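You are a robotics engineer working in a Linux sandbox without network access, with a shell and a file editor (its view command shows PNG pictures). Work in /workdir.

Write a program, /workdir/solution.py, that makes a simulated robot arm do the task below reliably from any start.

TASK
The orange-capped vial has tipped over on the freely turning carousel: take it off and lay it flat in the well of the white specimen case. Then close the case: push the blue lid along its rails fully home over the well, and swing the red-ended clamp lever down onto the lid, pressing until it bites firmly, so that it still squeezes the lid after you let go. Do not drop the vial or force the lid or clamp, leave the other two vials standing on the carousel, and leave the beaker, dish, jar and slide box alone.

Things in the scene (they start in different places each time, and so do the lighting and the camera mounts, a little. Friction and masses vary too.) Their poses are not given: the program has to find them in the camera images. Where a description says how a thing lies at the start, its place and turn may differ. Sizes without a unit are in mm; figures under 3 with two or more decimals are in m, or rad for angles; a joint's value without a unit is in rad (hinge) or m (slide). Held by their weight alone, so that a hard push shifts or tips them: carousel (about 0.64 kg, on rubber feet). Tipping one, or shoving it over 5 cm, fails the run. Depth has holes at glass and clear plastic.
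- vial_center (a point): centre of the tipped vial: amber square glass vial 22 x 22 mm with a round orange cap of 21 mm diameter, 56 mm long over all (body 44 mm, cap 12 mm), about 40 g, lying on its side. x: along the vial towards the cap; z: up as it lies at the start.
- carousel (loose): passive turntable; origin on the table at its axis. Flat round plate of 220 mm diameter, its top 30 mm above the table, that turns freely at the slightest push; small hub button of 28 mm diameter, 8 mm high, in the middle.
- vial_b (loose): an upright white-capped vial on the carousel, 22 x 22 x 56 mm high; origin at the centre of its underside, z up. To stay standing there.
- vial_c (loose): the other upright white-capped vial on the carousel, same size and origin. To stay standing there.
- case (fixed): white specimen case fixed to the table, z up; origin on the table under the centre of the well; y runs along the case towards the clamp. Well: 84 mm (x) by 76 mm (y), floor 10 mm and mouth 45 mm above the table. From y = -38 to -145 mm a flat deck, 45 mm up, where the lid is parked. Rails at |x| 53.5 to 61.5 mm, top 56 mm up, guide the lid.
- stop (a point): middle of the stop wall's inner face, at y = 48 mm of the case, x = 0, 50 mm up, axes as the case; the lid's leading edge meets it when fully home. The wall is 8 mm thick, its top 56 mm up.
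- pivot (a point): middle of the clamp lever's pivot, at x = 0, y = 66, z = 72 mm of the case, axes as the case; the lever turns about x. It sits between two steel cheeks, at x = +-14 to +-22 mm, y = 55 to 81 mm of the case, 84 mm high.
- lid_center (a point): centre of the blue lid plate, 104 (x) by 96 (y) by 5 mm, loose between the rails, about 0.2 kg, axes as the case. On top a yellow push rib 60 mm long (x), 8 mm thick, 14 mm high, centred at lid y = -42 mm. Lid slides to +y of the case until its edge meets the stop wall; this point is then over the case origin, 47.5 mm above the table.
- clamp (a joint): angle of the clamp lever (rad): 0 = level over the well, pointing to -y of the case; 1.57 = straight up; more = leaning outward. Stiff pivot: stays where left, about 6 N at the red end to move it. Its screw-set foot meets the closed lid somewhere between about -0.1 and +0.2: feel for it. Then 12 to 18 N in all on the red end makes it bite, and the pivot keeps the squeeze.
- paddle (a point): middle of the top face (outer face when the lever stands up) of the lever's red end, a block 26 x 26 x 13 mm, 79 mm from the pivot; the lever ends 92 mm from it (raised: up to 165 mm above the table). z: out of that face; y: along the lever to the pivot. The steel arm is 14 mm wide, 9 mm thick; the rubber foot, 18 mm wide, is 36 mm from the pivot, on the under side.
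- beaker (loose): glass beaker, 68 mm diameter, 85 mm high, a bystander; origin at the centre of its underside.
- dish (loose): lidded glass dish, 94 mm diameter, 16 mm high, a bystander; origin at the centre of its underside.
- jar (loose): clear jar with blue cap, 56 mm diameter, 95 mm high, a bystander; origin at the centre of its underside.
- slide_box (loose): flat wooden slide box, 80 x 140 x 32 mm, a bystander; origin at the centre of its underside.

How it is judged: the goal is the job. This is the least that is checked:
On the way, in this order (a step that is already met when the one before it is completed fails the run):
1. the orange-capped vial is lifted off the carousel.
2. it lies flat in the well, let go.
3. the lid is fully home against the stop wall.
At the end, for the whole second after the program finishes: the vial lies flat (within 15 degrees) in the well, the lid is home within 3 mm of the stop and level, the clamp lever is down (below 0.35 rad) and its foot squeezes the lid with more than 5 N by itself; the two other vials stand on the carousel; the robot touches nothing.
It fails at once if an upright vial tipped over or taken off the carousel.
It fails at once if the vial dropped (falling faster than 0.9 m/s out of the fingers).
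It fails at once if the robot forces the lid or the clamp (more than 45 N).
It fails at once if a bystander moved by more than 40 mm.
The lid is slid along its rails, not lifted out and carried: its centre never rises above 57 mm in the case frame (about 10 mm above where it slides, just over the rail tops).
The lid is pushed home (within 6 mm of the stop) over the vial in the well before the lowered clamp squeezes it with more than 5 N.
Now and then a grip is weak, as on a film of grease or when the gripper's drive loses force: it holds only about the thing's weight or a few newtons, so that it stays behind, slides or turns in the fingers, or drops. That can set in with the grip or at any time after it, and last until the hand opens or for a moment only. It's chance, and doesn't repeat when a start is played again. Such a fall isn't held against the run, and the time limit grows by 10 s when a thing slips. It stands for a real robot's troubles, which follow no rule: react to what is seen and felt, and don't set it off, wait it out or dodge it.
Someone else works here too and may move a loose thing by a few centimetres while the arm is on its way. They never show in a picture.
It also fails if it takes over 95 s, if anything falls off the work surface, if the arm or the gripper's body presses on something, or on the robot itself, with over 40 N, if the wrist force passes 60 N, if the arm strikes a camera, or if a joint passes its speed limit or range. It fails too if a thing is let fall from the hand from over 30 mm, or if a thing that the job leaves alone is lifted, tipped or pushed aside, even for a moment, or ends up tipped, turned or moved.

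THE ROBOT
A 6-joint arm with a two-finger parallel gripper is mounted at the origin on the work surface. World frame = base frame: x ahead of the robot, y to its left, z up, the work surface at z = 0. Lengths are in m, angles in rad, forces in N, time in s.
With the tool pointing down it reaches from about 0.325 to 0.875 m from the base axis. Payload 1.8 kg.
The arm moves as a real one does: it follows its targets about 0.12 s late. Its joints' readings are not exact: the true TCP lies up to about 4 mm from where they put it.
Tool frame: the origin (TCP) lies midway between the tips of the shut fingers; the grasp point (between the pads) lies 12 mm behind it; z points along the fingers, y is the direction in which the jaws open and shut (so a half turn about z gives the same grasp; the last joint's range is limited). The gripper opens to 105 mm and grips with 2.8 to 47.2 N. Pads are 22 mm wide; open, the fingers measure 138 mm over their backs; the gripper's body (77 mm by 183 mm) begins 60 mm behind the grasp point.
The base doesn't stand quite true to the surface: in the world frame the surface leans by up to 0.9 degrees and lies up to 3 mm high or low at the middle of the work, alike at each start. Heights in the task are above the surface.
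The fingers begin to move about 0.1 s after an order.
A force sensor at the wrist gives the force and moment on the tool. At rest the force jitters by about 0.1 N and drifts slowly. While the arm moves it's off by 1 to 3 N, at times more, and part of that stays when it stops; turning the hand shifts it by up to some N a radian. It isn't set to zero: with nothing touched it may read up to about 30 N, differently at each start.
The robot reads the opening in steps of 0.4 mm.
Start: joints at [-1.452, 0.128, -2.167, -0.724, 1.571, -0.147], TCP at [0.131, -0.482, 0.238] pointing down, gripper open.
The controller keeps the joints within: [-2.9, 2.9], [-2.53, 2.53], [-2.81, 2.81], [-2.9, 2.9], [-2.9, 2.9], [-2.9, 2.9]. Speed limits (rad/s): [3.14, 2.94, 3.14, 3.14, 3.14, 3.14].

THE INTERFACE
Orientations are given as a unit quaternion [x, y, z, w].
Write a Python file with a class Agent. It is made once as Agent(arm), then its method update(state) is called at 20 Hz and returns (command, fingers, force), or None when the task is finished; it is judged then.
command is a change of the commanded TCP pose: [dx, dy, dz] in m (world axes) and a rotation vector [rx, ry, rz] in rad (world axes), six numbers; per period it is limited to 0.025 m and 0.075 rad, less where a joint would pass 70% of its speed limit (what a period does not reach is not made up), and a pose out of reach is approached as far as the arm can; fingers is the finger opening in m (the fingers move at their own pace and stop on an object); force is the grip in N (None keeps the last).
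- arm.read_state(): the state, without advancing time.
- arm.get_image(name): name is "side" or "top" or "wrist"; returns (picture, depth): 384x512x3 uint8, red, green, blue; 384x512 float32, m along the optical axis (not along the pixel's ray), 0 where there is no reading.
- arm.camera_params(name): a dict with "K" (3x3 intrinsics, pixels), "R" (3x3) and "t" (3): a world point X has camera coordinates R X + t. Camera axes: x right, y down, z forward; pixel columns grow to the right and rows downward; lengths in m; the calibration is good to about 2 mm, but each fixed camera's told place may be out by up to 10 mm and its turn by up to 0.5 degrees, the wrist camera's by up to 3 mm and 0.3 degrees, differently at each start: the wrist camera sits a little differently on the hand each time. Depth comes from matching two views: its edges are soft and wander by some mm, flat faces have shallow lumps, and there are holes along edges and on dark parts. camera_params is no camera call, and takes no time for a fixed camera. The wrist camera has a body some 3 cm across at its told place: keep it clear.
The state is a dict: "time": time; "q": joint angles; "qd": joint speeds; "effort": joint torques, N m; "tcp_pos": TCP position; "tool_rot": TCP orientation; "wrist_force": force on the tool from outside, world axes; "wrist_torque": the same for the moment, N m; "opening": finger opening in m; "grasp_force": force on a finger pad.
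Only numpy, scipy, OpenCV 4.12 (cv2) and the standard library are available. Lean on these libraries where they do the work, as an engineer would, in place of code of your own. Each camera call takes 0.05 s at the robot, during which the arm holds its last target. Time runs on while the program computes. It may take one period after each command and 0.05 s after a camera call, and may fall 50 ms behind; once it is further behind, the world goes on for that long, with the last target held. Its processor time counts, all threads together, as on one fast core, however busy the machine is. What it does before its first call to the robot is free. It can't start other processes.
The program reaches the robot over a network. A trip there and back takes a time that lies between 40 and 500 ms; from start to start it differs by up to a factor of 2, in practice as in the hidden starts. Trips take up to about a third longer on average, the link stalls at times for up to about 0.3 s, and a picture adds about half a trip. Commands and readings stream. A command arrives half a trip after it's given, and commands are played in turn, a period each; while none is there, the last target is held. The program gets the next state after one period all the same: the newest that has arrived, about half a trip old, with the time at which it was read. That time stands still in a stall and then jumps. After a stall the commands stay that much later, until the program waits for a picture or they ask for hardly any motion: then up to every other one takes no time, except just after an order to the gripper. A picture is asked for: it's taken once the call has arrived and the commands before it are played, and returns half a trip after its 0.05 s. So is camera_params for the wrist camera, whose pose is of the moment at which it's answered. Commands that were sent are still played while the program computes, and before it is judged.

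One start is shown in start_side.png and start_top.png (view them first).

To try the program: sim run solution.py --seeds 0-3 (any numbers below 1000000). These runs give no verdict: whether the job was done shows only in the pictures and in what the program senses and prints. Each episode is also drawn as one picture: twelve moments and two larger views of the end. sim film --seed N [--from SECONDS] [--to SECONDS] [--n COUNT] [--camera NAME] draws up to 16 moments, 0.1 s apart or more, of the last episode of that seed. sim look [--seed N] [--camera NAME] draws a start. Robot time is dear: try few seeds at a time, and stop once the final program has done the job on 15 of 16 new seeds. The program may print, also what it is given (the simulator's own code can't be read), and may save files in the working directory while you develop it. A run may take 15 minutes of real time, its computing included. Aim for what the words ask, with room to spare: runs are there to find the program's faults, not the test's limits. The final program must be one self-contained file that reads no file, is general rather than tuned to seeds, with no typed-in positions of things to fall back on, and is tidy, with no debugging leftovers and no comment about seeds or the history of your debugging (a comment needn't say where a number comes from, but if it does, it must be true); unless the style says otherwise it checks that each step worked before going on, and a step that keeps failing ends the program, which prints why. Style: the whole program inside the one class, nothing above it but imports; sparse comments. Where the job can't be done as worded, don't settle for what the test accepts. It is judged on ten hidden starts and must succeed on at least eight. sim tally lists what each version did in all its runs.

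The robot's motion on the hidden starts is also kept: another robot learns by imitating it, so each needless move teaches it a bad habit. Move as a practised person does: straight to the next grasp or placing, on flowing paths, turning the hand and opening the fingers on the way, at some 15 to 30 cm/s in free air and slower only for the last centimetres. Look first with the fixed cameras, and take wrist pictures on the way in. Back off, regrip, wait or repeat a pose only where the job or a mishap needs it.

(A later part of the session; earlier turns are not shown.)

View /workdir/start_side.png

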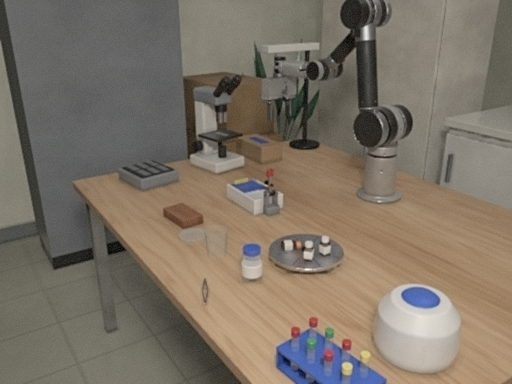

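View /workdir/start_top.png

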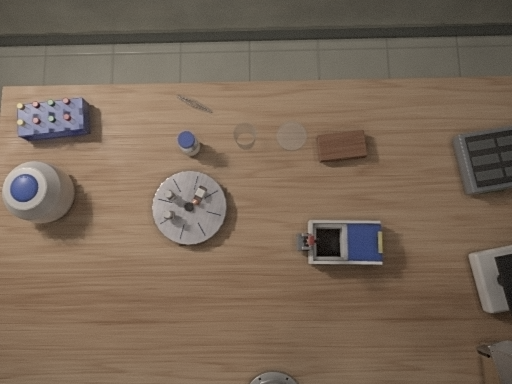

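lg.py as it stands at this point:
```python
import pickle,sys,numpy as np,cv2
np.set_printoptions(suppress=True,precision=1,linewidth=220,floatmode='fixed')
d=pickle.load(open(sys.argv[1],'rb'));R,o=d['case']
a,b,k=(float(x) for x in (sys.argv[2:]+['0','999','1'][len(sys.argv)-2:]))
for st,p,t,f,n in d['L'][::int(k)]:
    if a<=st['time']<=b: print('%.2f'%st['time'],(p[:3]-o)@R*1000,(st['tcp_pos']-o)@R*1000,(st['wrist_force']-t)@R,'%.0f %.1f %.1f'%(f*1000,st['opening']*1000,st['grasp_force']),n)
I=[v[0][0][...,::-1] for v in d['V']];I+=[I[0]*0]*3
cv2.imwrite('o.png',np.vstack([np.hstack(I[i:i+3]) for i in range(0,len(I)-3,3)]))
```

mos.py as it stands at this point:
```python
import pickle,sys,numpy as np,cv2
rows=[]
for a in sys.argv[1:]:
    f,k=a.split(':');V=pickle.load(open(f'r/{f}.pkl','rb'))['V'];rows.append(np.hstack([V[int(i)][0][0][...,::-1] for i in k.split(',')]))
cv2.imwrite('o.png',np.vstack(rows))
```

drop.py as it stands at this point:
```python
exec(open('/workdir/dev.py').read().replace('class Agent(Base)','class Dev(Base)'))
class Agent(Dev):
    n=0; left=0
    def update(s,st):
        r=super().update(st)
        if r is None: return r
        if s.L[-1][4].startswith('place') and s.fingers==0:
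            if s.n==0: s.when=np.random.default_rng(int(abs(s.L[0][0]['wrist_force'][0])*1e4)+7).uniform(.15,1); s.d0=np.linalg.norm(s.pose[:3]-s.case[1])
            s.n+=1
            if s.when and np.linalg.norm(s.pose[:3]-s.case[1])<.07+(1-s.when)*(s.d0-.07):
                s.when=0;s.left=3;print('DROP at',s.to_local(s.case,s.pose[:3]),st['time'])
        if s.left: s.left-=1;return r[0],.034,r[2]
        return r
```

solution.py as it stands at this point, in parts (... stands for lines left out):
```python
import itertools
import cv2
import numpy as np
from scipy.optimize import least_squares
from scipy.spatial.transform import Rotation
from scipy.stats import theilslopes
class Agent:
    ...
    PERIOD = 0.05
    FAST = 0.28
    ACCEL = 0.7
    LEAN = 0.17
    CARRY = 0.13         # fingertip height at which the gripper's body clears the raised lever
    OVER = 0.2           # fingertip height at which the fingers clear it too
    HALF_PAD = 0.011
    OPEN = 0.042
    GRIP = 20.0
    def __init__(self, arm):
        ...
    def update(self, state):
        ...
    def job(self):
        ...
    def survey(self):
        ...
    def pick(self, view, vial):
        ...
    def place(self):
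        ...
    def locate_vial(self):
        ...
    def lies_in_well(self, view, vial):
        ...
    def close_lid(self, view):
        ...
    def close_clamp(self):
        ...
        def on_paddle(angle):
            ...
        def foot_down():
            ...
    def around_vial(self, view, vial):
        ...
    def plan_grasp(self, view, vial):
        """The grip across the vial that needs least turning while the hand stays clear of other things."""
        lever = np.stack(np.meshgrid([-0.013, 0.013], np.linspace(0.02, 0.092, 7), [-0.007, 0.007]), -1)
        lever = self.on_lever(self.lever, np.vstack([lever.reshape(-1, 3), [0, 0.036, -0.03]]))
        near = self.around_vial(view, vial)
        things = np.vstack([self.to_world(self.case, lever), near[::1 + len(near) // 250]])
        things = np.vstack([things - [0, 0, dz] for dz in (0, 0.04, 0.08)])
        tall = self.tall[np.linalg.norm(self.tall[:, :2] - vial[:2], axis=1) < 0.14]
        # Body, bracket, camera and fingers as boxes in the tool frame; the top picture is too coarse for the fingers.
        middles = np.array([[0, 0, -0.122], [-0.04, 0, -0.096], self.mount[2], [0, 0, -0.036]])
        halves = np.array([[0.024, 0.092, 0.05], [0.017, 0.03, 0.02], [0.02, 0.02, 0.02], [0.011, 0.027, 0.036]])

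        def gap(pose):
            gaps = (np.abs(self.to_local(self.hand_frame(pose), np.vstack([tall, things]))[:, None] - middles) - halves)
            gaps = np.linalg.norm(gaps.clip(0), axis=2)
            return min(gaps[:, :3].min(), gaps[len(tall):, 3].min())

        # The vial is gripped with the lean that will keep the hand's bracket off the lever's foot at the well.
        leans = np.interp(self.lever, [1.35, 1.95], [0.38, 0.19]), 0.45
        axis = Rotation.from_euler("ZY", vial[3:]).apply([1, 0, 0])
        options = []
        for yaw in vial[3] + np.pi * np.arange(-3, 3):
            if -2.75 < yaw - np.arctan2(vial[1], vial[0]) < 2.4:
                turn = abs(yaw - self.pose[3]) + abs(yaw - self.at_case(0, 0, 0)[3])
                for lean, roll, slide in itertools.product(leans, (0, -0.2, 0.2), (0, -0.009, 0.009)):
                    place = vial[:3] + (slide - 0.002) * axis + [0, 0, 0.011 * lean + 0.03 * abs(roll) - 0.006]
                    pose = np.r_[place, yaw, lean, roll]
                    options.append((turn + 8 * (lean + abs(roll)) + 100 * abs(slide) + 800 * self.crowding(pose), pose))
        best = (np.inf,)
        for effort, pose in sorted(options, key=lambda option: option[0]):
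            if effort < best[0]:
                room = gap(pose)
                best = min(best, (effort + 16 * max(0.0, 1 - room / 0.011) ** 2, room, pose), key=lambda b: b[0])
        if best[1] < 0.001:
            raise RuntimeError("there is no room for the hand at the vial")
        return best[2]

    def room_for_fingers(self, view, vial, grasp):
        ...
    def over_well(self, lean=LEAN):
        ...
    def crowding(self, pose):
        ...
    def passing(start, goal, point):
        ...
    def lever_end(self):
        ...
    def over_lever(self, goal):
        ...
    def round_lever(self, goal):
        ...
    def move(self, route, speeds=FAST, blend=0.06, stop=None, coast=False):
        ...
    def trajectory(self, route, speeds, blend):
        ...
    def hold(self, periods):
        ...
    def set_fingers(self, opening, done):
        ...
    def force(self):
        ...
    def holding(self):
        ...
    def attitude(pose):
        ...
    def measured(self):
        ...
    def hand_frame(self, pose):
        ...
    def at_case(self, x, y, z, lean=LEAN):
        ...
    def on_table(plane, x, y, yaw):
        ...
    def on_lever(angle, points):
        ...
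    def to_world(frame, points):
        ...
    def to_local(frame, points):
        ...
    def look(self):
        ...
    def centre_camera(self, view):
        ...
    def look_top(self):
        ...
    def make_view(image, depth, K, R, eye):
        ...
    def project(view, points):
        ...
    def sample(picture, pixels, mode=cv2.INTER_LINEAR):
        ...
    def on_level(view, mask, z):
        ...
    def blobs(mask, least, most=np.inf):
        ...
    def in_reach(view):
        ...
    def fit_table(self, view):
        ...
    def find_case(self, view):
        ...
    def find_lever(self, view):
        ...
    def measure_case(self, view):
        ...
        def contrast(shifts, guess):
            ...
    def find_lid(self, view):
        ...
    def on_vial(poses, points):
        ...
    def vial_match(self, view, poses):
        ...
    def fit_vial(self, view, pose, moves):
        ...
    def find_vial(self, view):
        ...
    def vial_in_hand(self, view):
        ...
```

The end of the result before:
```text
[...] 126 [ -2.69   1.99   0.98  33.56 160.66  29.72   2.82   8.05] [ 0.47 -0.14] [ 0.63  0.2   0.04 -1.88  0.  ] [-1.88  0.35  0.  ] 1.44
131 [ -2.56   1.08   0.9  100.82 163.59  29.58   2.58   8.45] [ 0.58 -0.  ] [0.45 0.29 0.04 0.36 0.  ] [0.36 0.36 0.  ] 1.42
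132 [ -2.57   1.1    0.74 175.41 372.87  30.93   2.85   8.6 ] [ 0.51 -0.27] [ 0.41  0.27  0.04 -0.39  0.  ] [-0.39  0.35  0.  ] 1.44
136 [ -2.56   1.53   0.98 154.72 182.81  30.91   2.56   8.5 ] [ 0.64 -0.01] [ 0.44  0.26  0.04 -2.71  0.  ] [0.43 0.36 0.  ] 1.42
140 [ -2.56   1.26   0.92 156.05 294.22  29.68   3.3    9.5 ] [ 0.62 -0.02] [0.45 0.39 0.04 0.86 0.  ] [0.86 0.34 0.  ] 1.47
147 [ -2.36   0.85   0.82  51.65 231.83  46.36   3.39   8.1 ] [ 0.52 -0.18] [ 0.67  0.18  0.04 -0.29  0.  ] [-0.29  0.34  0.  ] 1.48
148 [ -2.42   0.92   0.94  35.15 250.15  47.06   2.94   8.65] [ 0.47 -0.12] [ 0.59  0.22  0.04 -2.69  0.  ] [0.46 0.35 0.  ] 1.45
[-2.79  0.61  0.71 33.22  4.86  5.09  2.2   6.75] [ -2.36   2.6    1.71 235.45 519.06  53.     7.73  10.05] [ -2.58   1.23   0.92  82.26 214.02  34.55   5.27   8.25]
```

```bash
cd /workdir; sed -i 's/\[1.35, 1.95\], \[0.38, 0.19\]), 0.45/[1.35, 1.95], [0.43, 0.21]), 0.5/' solution.py; cat > moved.py <<'E'
exec(open('/workdir/dev.py').read().replace('class Agent(Base)','class Dev(Base)'))
class Agent(Dev):
    def survey(s):
        view,v=super().survey();g=np.random.default_rng(int(abs(s.state['wrist_force'][0])*1e4));a=g.uniform(0,7)
        e=np.r_[.04*np.cos(a),.04*np.sin(a),0,g.uniform(-.7,.7),0];print('moved',e);return view,v+e
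E
sim run moved.py --seeds 13-15 | cut -c1-300;  sim run drop.py --seeds 16-19 | cut -c1-300
```

```text
seed 13: ran (26.97 s, 0.07 s of it while the program computed)
  peaks (forces smoothed over 0.04 s; joint_speed as a share of its limit): {'wrist_N': 17.58, 'joint_speed': 0.25}
  printed:
    moved [0.0372 0.0147 0.     0.0298 0.    ]
      plan_grasp [ 0.5182  0.3672  0.0404 -1.0979  0.2503  0.    ]
      plan_grasp [ 0.47    0.3446  0.0414 -1.0901  0.2503  0.    ]
      plan_grasp [ 0.4685  0.3441  0.0419 -1.0983  0.2503  0.    ]
      room_for_fingers 0.042
      find_lid [-0.1189 -0.043 ]
      vial_in_hand (array([ 0.0017,  0.    , -0.0039]), -0.02, 'lever 1.84')
      find_lid [-0.1398 -0.0452]
      find_lid [-0.0501  0.0456]
    Done: vial in the well, lid home, clamp pressed with 16 N or more.
    peaks {'pick': array([ 1.2,  1.1, -0.4]), 'place': array([1.2, 1.7, 1.7]), 'locate_vial': array([0.9, 0.2, 1.1]), 'close_lid': array([ -4. , -12.5,   0.5]), 'close_clamp': array([-1.3,  0.2, 17.9]), '': array([-0.7,  0.1,  1.3])} min grip 19.913122057914734
    log r/22493418233.pkl
seed 14: ran (29.73 s, 0.08 s of it while the program computed)
  peaks (forces smoothed over 0.04 s; joint_speed as a share of its limit): {'wrist_N': 21.25, 'joint_speed': 0.38}
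  printed:
    moved [0.0344 0.0204 0.     0.5748 0.    ]
      plan_grasp [ 0.4901  0.1405  0.0445 -1.1229  0.2723  0.    ]
      plan_grasp [0.4595 0.1231 0.0399 1.4595 0.2723 0.    ]
      plan_grasp [0.4553 0.1223 0.0396 1.4663 0.2723 0.    ]
      room_for_fingers 0.042
      find_lid [-0.1135 -0.0523]
      vial_in_hand (array([-0.0116,  0.    , -0.0003]), 0.04, 'lever 1.78')
      find_lid [-0.1426 -0.0516]
      find_lid [-0.0473  0.0477]
    Done: vial in the well, lid home, clamp pressed with 15 N or more.
    peaks {'pick': array([ 2. , -0.5, -1. ]), 'place': array([-0.7,  0.1, -2.6]), 'locate_vial': array([0.8, 0.5, 0.4]), 'close_lid': array([ -3.9, -12.3,   0.6]), 'close_clamp': array([-0.4, -0.9, 21.6]), '': array([ 0.5, -0.5,  0.4])} min grip 19.404155015945435
    log r/22497633363.pkl
seed 15: ran (29.48 s, 0.07 s of it while the program computed)
  peaks (forces smoothed over 0.04 s; joint_speed as a share of its limit): {'wrist_N': 17.33, 'joint_speed': 0.38}
  printed:
    moved [-0.0391  0.0084  0.      0.6795  0.    ]
      plan_grasp [ 0.4508  0.301   0.0372 -1.5089  0.243   0.    ]
      plan_grasp [ 0.4878  0.2865  0.0402 -2.1924  0.243   0.    ]
      plan_grasp [ 0.4884  0.2834  0.0405 -2.2045  0.243   0.    ]
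      room_for_fingers 0.042
      find_lid [-0.1216 -0.0625]
      vial_in_hand (array([-0.0027,  0.    , -0.001 ]), -0.0, 'lever 1.86')
      find_lid [-0.1436 -0.0649]
      find_lid [-0.0491  0.0505]
    Done: vial in the well, lid home, clamp pressed with 14 N or more.
    peaks {'pick': array([-7. , -5.4, 16.1]), 'place': array([ 2.1, -0.1, 13.9]), 'locate_vial': array([ 1.4, -0.1,  1.4]), 'close_lid': array([ -4.8, -14.5,   4.6]), 'close_clamp': array([ 0.8, -0.7, 17.5]), '': array([ 0. ,  0.6, -0.8])} min grip 19.73080064977008
    log r/22498544568.pkl
seed 13 drawn, picture: /workdir/pics/film_41_13.png
seed 14 drawn, picture: /workdir/pics/film_41_14.png
seed 15 drawn, picture: /workdir/pics/film_41_15.png
3 run
seed 16: stopped at 11.77 s: the force at the wrist passed 60 N (11.77 s)
  peaks (forces smoothed over 0.04 s; joint_speed as a share of its limit): {'wrist_N': 61.2, 'joint_speed': 0.23}
  printed:
      plan_grasp [ 0.4589  0.3866  0.0423 -1.0941  0.3677  0.    ]
      plan_grasp [ 0.4594  0.3951  0.0435 -1.0677  0.3677  0.    ]
      room_for_fingers 0.042
    DROP at [-0.1054  0.058   0.13  ] 8.6917
    The vial is not in the well: fetching it again.
      plan_grasp [ 0.4856 -0.1698  0.0164 -1.5092  0.5     0.2   ]
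      room_for_fingers 0.029
seed 17: ran (34.63 s, 0.07 s of it while the program computed)
  peaks (forces smoothed over 0.04 s; joint_speed as a share of its limit): {'wrist_N': 23.4, 'joint_speed': 0.28}
  printed:
      plan_grasp [ 0.5572  0.2491  0.0398 -1.5876  0.2137  0.    ]
      plan_grasp [ 0.5637  0.238   0.0398 -1.5988  0.2137  0.    ]
      room_for_fingers 0.042
    The vial is not in the well: fetching it again.
      plan_grasp [ 0.5643  0.2382  0.0402 -1.6037  0.2137  0.    ]
      room_for_fingers 0.042
    The vial is not in the well: fetching it again.
      plan_grasp [ 0.5639  0.2386  0.0401 -1.6121  0.2137  0.    ]
      room_for_fingers 0.042
      find_lid [-0.1166 -0.0564]
      vial_in_hand (array([-0.0037,  0.    , -0.0033]), -0.01, 'lever 1.94')
    DROP at [-0.0039 -0.005   0.0952] 18.5667
      find_lid [-0.1435 -0.0566]
      find_lid [-0.049   0.0489]
    Done: vial in the well, lid home, clamp pressed with 14 N or more.
    peaks {'pick': array([0.4, 0.4, 1.5]), 'place': array([-6.6,  0. , 33.4]), 'locate_vial': array([ 0.1, -1.4, -0.2]), 'close_lid': array([ -1.8, -12.3,   0.8]), 'close_clamp': array([ 1. ,  3.7, 14.4]), '': array([-1.1, -0.3,  1.2])} min grip 0.0
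    log r/22542219343.pkl
seed 18: ran (34.48 s, 0.07 s of it while the program computed)
  peaks (forces smoothed over 0.04 s; joint_speed as a share of its limit): {'wrist_N': 20.48, 'joint_speed': 0.46}
  printed:
      plan_grasp [ 0.5042  0.2713  0.0265 -0.616   0.2137  0.    ]
      plan_grasp [ 0.4965  0.2669  0.0417 -0.6027  0.2137  0.    ]
      room_for_fingers 0.042
    DROP at [-0.1259  0.061   0.129 ] 7.7333
    The vial is not in the well: fetching it again.
      plan_grasp [ 0.5191  0.0541  0.0088 -1.4852  0.2137  0.    ]
      plan_grasp [ 0.5198  0.0522  0.015  -1.4784  0.2137  0.2   ]
      room_for_fingers 0.04026527965528225
      find_lid [-0.1246 -0.0523]
      vial_in_hand (array([0.0023, 0.    , 0.0003]), -0.05, 'lever 1.94')
      find_lid [-0.1433 -0.0528]
      find_lid [-0.047   0.0525]
    Done: vial in the well, lid home, clamp pressed with 16 N or more.
    peaks {'pick': array([ 0.9, -0.9,  0.7]), 'place': array([-1.9, -0.3, 10.7]), 'locate_vial': array([1.1, 4.2, 0.2]), 'close_lid': array([ -4.2, -12.1,   2.1]), 'close_clamp': array([-3.5, -4. , 20.2]), '': array([-0.5, -0.1,  0.3])} min grip 0.0
    log r/22535007634.pkl
seed 19: ran (32.0 s, 0.07 s of it while the program computed)
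  peaks (forces smoothed over 0.04 s; joint_speed as a share of its limit): {'wrist_N': 18.52, 'joint_speed': 0.55}
  printed:
      plan_grasp [0.5807 0.2417 0.0333 0.1745 0.243  0.    ]
      plan_grasp [0.5701 0.2334 0.0385 0.1556 0.243  0.    ]
      room_for_fingers 0.042
    DROP at [-0.0815 -0.0076  0.129 ] 8.7333
    The vial is not in the well: fetching it again.
      plan_grasp [ 0.3168 -0.1533  0.0073 -1.7026  0.243   0.    ]
      plan_grasp [ 0.3178 -0.1524  0.0079 -1.6942  0.243   0.    ]
      room_for_fingers 0.042
      find_lid [-0.1148 -0.048 ]
      vial_in_hand (array([-0.0005,  0.    , -0.0042]), -0.01, 'lever 1.86')
      find_lid [-0.1435 -0.0486]
      find_lid [-0.0491  0.0495]
    Done: vial in the well, lid home, clamp pressed with 16 N or more.
    peaks {'pick': array([0.9, 0.2, 1.4]), 'place': array([ 3. ,  0.7, -0.2]), 'locate_vial': array([ 1.2,  0.5, -1.5]), 'close_lid': array([ -1.7, -12. ,   0.3]), 'close_clamp': array([ 0.2,  0.8, 18.9]), '': array([ 0., -0., -0.])} min grip 0.0
    log r/22530819537.pkl
seed 16 drawn, picture: /workdir/pics/film_45_16.png
seed 17 drawn, picture: /workdir/pics/film_45_17.png
seed 18 drawn, picture: /workdir/pics/film_45_18.png
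seed 19 drawn, picture: /workdir/pics/film_45_19.png
4 run
```

```bash
cd /workdir; python3 lg.py r/22498544568.pkl 6.2 9 2; echo; python3 lg.py r/22542219343.pkl 5.5 14 2; python3 lg.py r/22542219343.pkl 18.4 20 2;  python3 mos.py 22498544568:1,2,3,4 22542219343:1,2,3,5 22535007634:0,2,3,4; sim film --seed 16 --from 8.6 --to 11.8 --n 12 --camera wrist
```

View /workdir/o.png

```text
6.78 [-108.3  276.3  114.1] [-108.8  276.6  118.8] [-0.2 -0.0 -0.1] 42 42.0 0.0 pick/move
6.88 [-107.7  275.0  104.0] [-108.6  276.4  118.8] [-0.1  0.0 -0.0] 42 42.0 0.0 pick/move
6.97 [-107.1  273.9   90.7] [-108.5  276.3  118.8] [-0.1  0.1 -0.0] 42 42.0 0.0 pick/move
7.08 [-106.9  273.6   77.7] [-108.5  276.3  118.8] [ 0.0 -0.1  0.2] 42 42.0 0.0 pick/move
7.17 [-106.8  273.5   65.2] [-107.7  276.6  119.2] [ 0.2 -0.3  0.4] 42 42.0 0.0 pick/move
7.28 [-106.7  273.4   56.5] [-106.2  276.7  115.4] [ 0.0 -0.5  1.4] 42 42.0 0.0 pick/move
7.38 [-106.7  273.3   51.2] [-105.0  275.7  103.1] [ 0.7 -0.6  0.6] 42 42.0 0.0 pick/move
7.47 [-106.7  273.3   46.2] [-105.1  274.5   90.5] [0.4 0.3 0.6] 42 42.0 0.0 pick/move
7.58 [-106.6  273.2   41.2] [-106.3  273.1   74.5] [-0.3 -0.5 -0.3] 42 42.0 0.0 pick/move
7.68 [-106.6  273.2   37.2] [-107.2  272.3   61.0] [-0.3 -0.1 -0.3] 42 42.0 0.0 pick/move
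7.78 [-106.6  273.2   36.2] [-107.3  272.1   54.0] [ 0.1 -0.4 -0.1] 42 42.0 0.0 pick/move
7.88 [-106.6  273.2   36.2] [-106.5  272.6   50.5] [ 0.7 -0.5  0.1] 0 42.0 0.0 pick/set_fingers
7.97 [-106.6  273.2   36.2] [-106.0  272.9   46.9] [-0.3 -0.2 -0.0] 0 42.0 0.0 pick/set_fingers
8.07 [-106.6  273.2   36.2] [-106.0  272.8   42.3] [-0.1  0.2  0.7] 0 42.0 0.0 pick/set_fingers
8.18 [-106.6  273.2   36.2] [-105.8  272.9   38.6] [-7.0 -5.2 16.1] 0 42.0 7.9 pick/set_fingers
8.28 [-106.6  273.2   36.2] [-104.7  272.7   38.7] [ 5.9 -4.7  7.6] 0 39.1 3.7 pick/set_fingers
8.38 [-106.6  273.2   36.2] [-104.2  272.9   38.9] [ 2.1 -0.7  2.6] 0 24.6 1.2 pick/set_fingers
8.47 [-106.6  273.2   37.7] [-104.4  273.1   38.9] [0.3 1.0 2.3] 0 22.3 20.6 place/move
8.57 [-106.7  273.2   44.6] [-104.5  273.2   38.9] [-0.0  1.1  1.8] 0 22.3 20.6 place/move
8.68 [-106.8  273.4   58.6] [-104.6  273.3   38.9] [0.3 0.4 1.8] 0 22.3 20.4 place/move
8.78 [-106.9  273.4   79.5] [-104.6  273.3   38.9] [ 0.5 -0.6  3.0] 0 22.3 20.2 place/move
8.88 [-107.4  270.1  102.4] [-104.7  273.3   38.8] [ 1.4 -0.4  8.7] 0 22.3 20.2 place/move
8.98 [-108.4  259.7  118.6] [-105.0  273.0   38.8] [1.8 0.4 7.4] 0 22.3 19.9 place/move

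5.53 [-29.7 406.7  48.4] [-32.8 411.6  89.6] [0.8 0.5 0.5] 42 42.0 0.0 pick/move
5.63 [-29.6 406.7  43.4] [-31.8 410.0  75.6] [ 0.4  0.1 -0.3] 42 42.0 0.0 pick/move
5.74 [-29.5 406.7  38.5] [-31.8 409.5  62.0] [ 0.0  0.4 -0.1] 42 42.0 0.0 pick/move
5.83 [-29.5 406.6  35.7] [-31.7 408.8  54.0] [-0.2  0.7 -0.7] 42 42.0 0.0 pick/move
5.92 [-29.5 406.6  35.4] [-30.9 407.9  49.9] [ 0.3 -0.1  0.3] 0 42.0 0.0 pick/set_fingers
6.03 [-29.5 406.6  35.4] [-30.0 407.1  46.2] [0.4 0.5 0.6] 0 42.0 0.0 pick/set_fingers
6.13 [-29.5 406.6  35.4] [-30.1 406.5  41.3] [0.2 0.2 0.4] 0 42.0 0.0 pick/set_fingers
6.23 [-29.5 406.6  35.4] [-30.8 405.9  36.5] [0.4 0.2 0.1] 0 42.0 0.0 pick/set_fingers
6.33 [-29.5 406.6  35.4] [-30.8 405.8  34.8] [0.4 0.2 0.1] 0 41.3 0.0 pick/set_fingers
6.42 [-29.5 406.6  35.4] [-29.7 406.0  35.6] [0.5 0.1 0.3] 0 27.2 0.0 pick/set_fingers
6.53 [-29.5 406.6  36.9] [-29.7 406.1  35.7] [0.2 0.2 0.2] 0 21.9 19.9 place/move
6.63 [-29.6 406.7  43.9] [-29.7 406.1  35.7] [0.3 0.2 0.3] 0 21.9 19.9 place/move
6.73 [-29.8 406.8  57.9] [-29.6 406.1  35.7] [0.2 0.0 0.4] 0 21.9 1.6 place/move
6.84 [-30.1 406.8  78.7] [-29.7 406.1  35.7] [0.2 0.2 0.2] 0 21.9 1.0 place/move
6.93 [-31.6 403.5 101.3] [-29.7 406.1  35.7] [ 0.4  0.2 -0.2] 0 21.9 1.0 place/move
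7.03 [-35.3 393.2 117.0] [-29.3 406.2  39.2] [-0.1  0.1 -1.0] 0 21.9 1.0 place/move
7.13 [-41.7 375.0 124.9] [-28.8 406.5  50.9] [-0.5  0.0 -1.6] 0 21.6 0.5 place/move
7.23 [-47.4 358.4 126.9] [-27.9 407.0  70.9] [-0.4  0.7  0.7] 0 3.0 0.0 place/move
7.33 [-49.8 351.2 127.8] [-26.8 405.7  95.7] [ 1.2  1.7 -0.2] 0 0.4 0.0 place/move
7.43 [-49.3 352.5 128.2] [-27.9 398.6 117.5] [0.9 1.9 0.8] 42 0.4 0.0 place/move
7.53 [-46.6 358.6 130.4] [-32.9 383.5 129.4] [0.9 1.9 0.5] 42 0.4 0.0 place/move
7.63 [-41.4 370.8 134.7] [-39.0 365.6 133.5] [0.3 0.7 0.5] 42 0.4 0.0 place/move
7.72 [-34.7 386.1 140.0] [-43.7 354.6 133.2] [-0.4 -1.2 -0.5] 42 0.4 0.0 place/move
7.83 [-29.8 397.4 144.0] [-46.1 351.6 131.7] [ 0.1  0.7 -0.3] 42 8.2 0.0 place/move
7.92 [-27.6 402.5 145.8] [-47.4 351.5 130.4] [ 0.1 -0.2 -0.3] 42 24.2 0.0 place/move
8.03 [-27.2 403.5 146.2] [-43.9 360.0 134.3] [ 0.8 -0.8 -0.5] 42 39.4 0.0 place/move
8.14 [-27.2 403.5 146.2] [-36.3 376.7 141.3] [ 1.2 -0.3  0.3] 42 41.7 0.0 locate_vial/look/hold
8.23 [-27.2 403.5 145.9] [-31.5 389.3 145.2] [ 0.2 -0.1 -0.3] 42 42.0 0.0 pick/move
8.80 [-27.4 403.8 142.1] [-27.1 402.7 147.2] [-0.2 -0.0  0.0] 42 42.0 0.0 pick/move
8.91 [-27.9 404.6 131.8] [-27.1 402.8 147.1] [-0.2  0.0  0.1] 42 42.0 0.0 pick/move
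9.00 [-28.6 405.8 117.4] [-27.1 402.9 147.1] [-0.2 -0.1 -0.1] 42 42.0 0.0 pick/move
9.11 [-29.1 406.7 102.6] [-27.2 402.9 146.9] [-0.1 -0.3  0.3] 42 42.0 0.0 pick/move
9.21 [-29.4 407.2  88.9] [-27.7 403.0 144.2] [-0.2  0.0  0.2] 42 42.0 0.0 pick/move
9.32 [-29.4 407.3  75.9] [-25.8 404.4 138.0] [0.3 0.3 0.6] 42 42.0 0.0 pick/move
9.41 [-29.2 407.2  63.6] [-24.8 405.7 127.2] [ 0.1 -0.8  1.1] 42 42.0 0.0 pick/move
9.50 [-29.1 407.1  55.5] [-25.8 406.4 112.8] [-0.4 -0.1  0.2] 42 42.0 0.0 pick/move
9.61 [-29.1 407.1  50.3] [-26.6 407.0  96.2] [-0.8 -0.6  0.2] 42 42.0 0.0 pick/move
9.71 [-29.0 407.0  45.3] [-26.8 407.3  82.6] [-0.7 -0.2  0.4] 42 42.0 0.0 pick/move
9.81 [-28.9 407.0  40.3] [-26.7 407.2  69.9] [-0.5 -0.5  0.1] 42 42.0 0.0 pick/move
9.92 [-28.9 406.9  36.7] [-27.5 406.8  58.1] [ 0.5 -0.1 -0.1] 42 42.0 0.0 pick/move
10.02 [-28.9 406.9  35.9] [-28.4 406.5  51.7] [-0.9 -0.5  0.4] 42 42.0 0.0 pick/move
10.12 [-28.9 406.9  35.9] [-28.1 406.5  48.2] [-0.4  0.2  0.3] 0 42.0 0.0 pick/set_fingers
10.20 [-28.9 406.9  35.9] [-28.1 406.5  44.7] [ 0.1 -0.0  0.7] 0 42.0 0.0 pick/set_fingers
10.31 [-28.9 406.9  35.9] [-28.8 406.2  39.1] [-0.5 -0.1 -0.1] 0 42.0 0.0 pick/set_fingers
10.41 [-28.9 406.9  35.9] [-29.5 406.0  36.0] [-0.5 -0.2 -0.0] 0 42.0 0.0 pick/set_fingers
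10.51 [-28.9 406.9  35.9] [-29.3 406.0  35.9] [ 0.0 -0.2  0.2] 0 35.7 0.0 pick/set_fingers
10.62 [-28.9 406.9  36.2] [-29.3 406.2  36.0] [ 0.0 -0.2  0.5] 0 21.9 19.9 place/move
10.71 [-28.9 407.0  40.0] [-29.3 406.2  36.0] [-0.0 -0.2  0.5] 0 21.9 19.9 place/move
10.82 [-29.1 407.1  50.5] [-29.4 406.3  36.0] [-0.1 -0.0  0.4] 0 21.9 6.3 place/move
10.91 [-29.3 407.2  68.0] [-29.4 406.3  36.0] [ 0.1 -0.1  0.3] 0 21.9 0.7 place/move
11.01 [-30.0 406.2  90.9] [-29.4 406.3  36.0] [-0.1 -0.2  0.2] 0 21.9 0.7 place/move
11.11 [-32.6 399.5 110.5] [-29.1 406.3  36.7] [-0.1 -0.1 -1.0] 0 21.9 0.7 place/move
11.21 [-37.6 385.3 122.0] [-29.1 406.5  42.9] [-0.2  0.2 -1.4] 0 21.9 0.7 place/move
11.31 [-44.5 365.6 126.1] [-28.9 406.7  58.1] [ 0.8 -0.1 -1.2] 0 11.5 0.0 place/move
11.40 [-48.6 353.7 127.5] [-28.9 407.0  77.8] [-0.2 -0.7 -1.2] 0 1.5 0.0 place/move
11.51 [-49.3 351.6 127.9] [-31.2 406.4 103.4] [-0.5  1.4  1.7] 42 0.4 0.0 place/move
11.61 [-48.2 355.0 129.0] [-35.3 398.0 120.8] [-1.1 -0.0  0.8] 42 0.4 0.0 place/move
11.71 [-45.2 364.5 132.1] [-41.2 380.9 128.9] [-0.5 -0.7  0.7] 42 0.4 0.0 place/move
11.81 [-40.3 379.8 137.2] [-46.7 364.6 130.9] [ 0.2 -0.7  0.5] 42 0.4 0.0 place/move
11.91 [-35.6 394.7 142.1] [-48.9 355.8 130.5] [-0.0 -0.6  0.1] 42 1.1 0.0 place/move
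12.01 [-32.8 403.6 145.0] [-49.3 354.5 129.7] [-0.0 -0.4  0.4] 42 15.3 0.0 place/move
12.12 [-31.8 406.6 146.0] [-48.5 357.0 130.2] [ 0.8 -2.0 -0.5] 42 35.0 0.0 place/move
12.21 [-31.7 406.8 146.1] [-42.2 368.7 137.2] [ 0.1 -1.4 -0.2] 42 40.9 0.0 locate_vial/look/hold
12.32 [-31.7 406.8 146.1] [-36.6 386.0 143.7] [0.6 0.5 0.4] 42 42.0 0.0 locate_vial/look/hold
12.88 [-31.7 406.8 144.6] [-31.6 405.9 147.1] [ 0.0 -0.0 -0.0] 42 42.0 0.0 pick/move
12.97 [-31.5 407.0 137.6] [-31.7 406.0 147.1] [-0.0 -0.2 -0.1] 42 42.0 0.0 pick/move
13.07 [-31.0 407.2 124.7] [-31.7 406.1 147.0] [-0.0 -0.1  0.1] 42 42.0 0.0 pick/move
13.18 [-30.6 407.5 109.7] [-31.7 406.2 147.0] [ 0.0 -0.2  0.2] 42 42.0 0.0 pick/move
13.28 [-30.2 407.7  95.4] [-31.9 406.2 145.9] [0.1 0.0 0.7] 42 42.0 0.0 pick/move
13.38 [-29.9 407.7  82.2] [-31.3 406.4 141.8] [-0.4 -0.1 -0.2] 42 42.0 0.0 pick/move
13.48 [-29.8 407.6  69.2] [-28.0 407.5 132.6] [-0.3 -0.4  1.2] 42 42.0 0.0 pick/move
13.57 [-29.6 407.5  58.7] [-26.7 407.9 119.2] [-0.1 -0.3  0.7] 42 42.0 0.0 pick/move
13.68 [-29.5 407.4  52.7] [-26.9 407.9 102.9] [ 0.0 -0.2  0.4] 42 42.0 0.0 pick/move
13.78 [-29.5 407.4  47.7] [-26.8 407.8  88.6] [-0.1  0.1 -0.4] 42 42.0 0.0 pick/move
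13.88 [-29.4 407.3  42.7] [-26.5 407.8  75.7] [-0.4  0.1 -0.4] 42 42.0 0.0 pick/move
13.97 [-29.4 407.3  38.0] [-26.6 407.6  63.7] [ 0.9  0.4 -0.5] 42 42.0 0.0 pick/move
18.42 [ -7.7  -2.1 117.0] [ -9.1  -1.6 126.3] [0.0 0.1 0.1] 0 21.9 19.9 place/move
18.52 [ -5.3  -3.9 103.6] [ -9.1  -1.6 126.2] [0.0 0.1 0.3] 0 21.9 19.9 place/move
18.62 [-2.5 -5.9 87.0] [ -9.1  -1.6 126.2] [0.0 0.2 0.5] 0 21.9 19.9 place/move
18.72 [-0.9 -6.8 74.0] [ -9.2  -1.5 125.0] [-0.4 -0.0  1.0] 0 21.9 19.9 place/move
18.82 [-0.3 -6.9 64.7] [ -9.0  -1.7 120.2] [-0.6  0.1  1.0] 0 21.9 19.9 place/move
18.92 [ 0.0 -6.5 55.7] [ -6.1  -3.0 110.2] [ 0.0 -0.0  1.2] 0 21.9 19.9 place/move
19.02 [ 0.0 -5.8 46.7] [-3.6 -4.2 93.6] [-0.2  0.3  0.6] 0 29.0 0.0 place/move
19.12 [ 0.0 -5.0 37.8] [-2.7 -4.7 76.8] [ 0.6 -0.4 -0.9] 0 32.0 0.0 place/move
19.22 [ 0.0 -4.3 29.3] [-1.9 -5.1 65.5] [0.3 0.0 0.1] 0 17.9 0.0 place/move
19.32 [ 0.0 -4.5 30.7] [-0.3 -5.9 58.5] [-0.1  0.6  1.0] 32 3.0 0.0 place/move
19.42 [ 0.0 -5.2 37.7] [ 1.0 -6.5 51.5] [-0.2 -0.0  0.9] 32 0.4 0.0 place/move
19.51 [ 0.0 -6.6 51.6] [ 1.5 -6.8 43.8] [0.5 0.1 0.5] 32 0.4 0.0 place/move
19.62 [ 0.0 -9.7 69.7] [ 1.2 -6.7 33.9] [0.7 0.2 0.6] 32 0.4 0.5 place/move
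19.72 [  0.0 -17.2  84.1] [ 3.2 -7.3 33.2] [-4.3 -0.7 21.7] 32 8.2 10.5 place/move
19.82 [  0.0 -24.6  91.8] [ 2.0 -6.8 33.7] [-0.4 -0.1  2.8] 32 26.4 1.4 place/move
19.93 [  0.0 -27.6  94.6] [-0.5 -5.6 40.3] [-0.2 -0.1 -1.4] 32 31.2 0.0 place/move
picture: /workdir/pics/part_1_16.png
```

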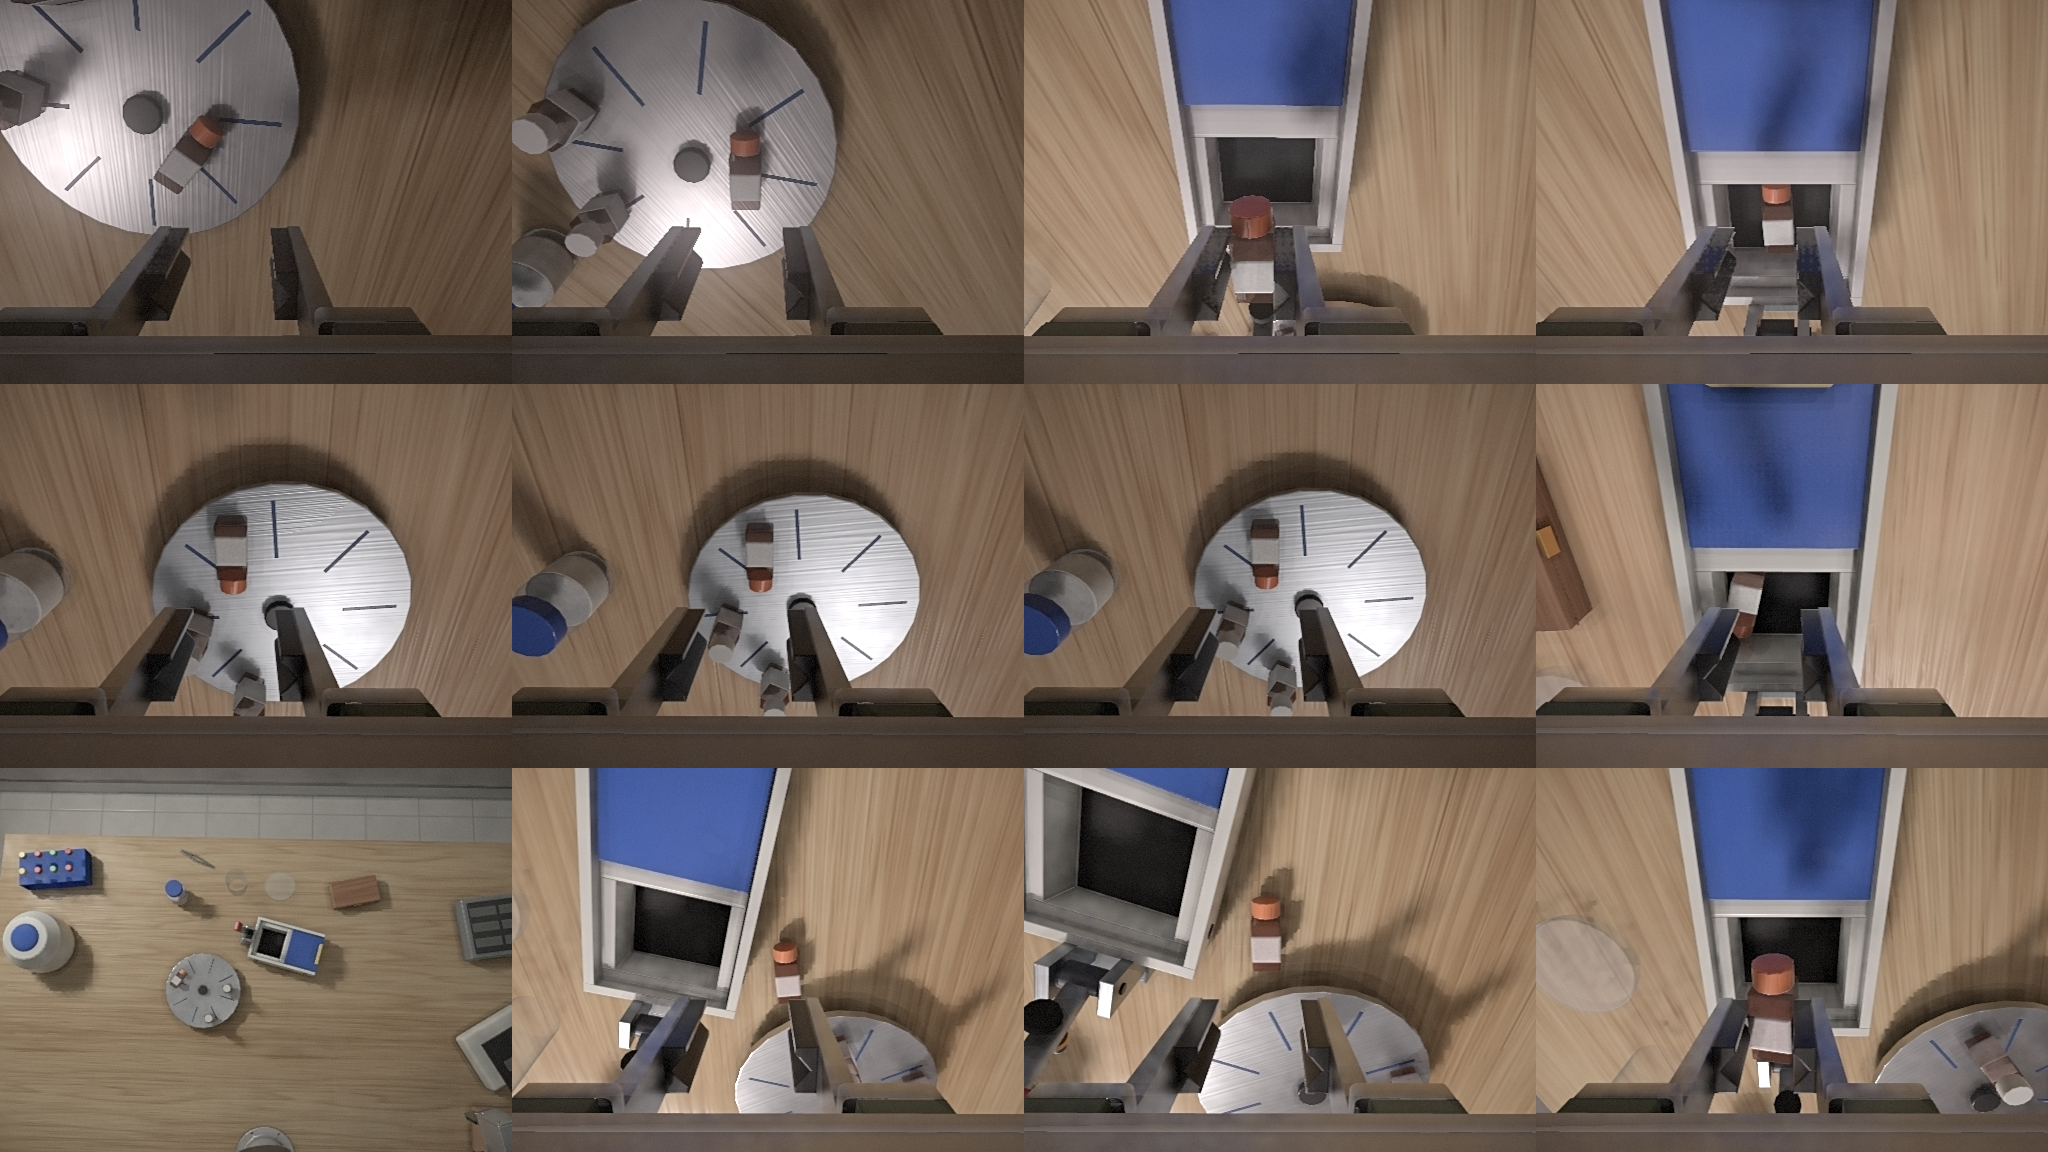

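View /workdir/pics/part_1_16.png

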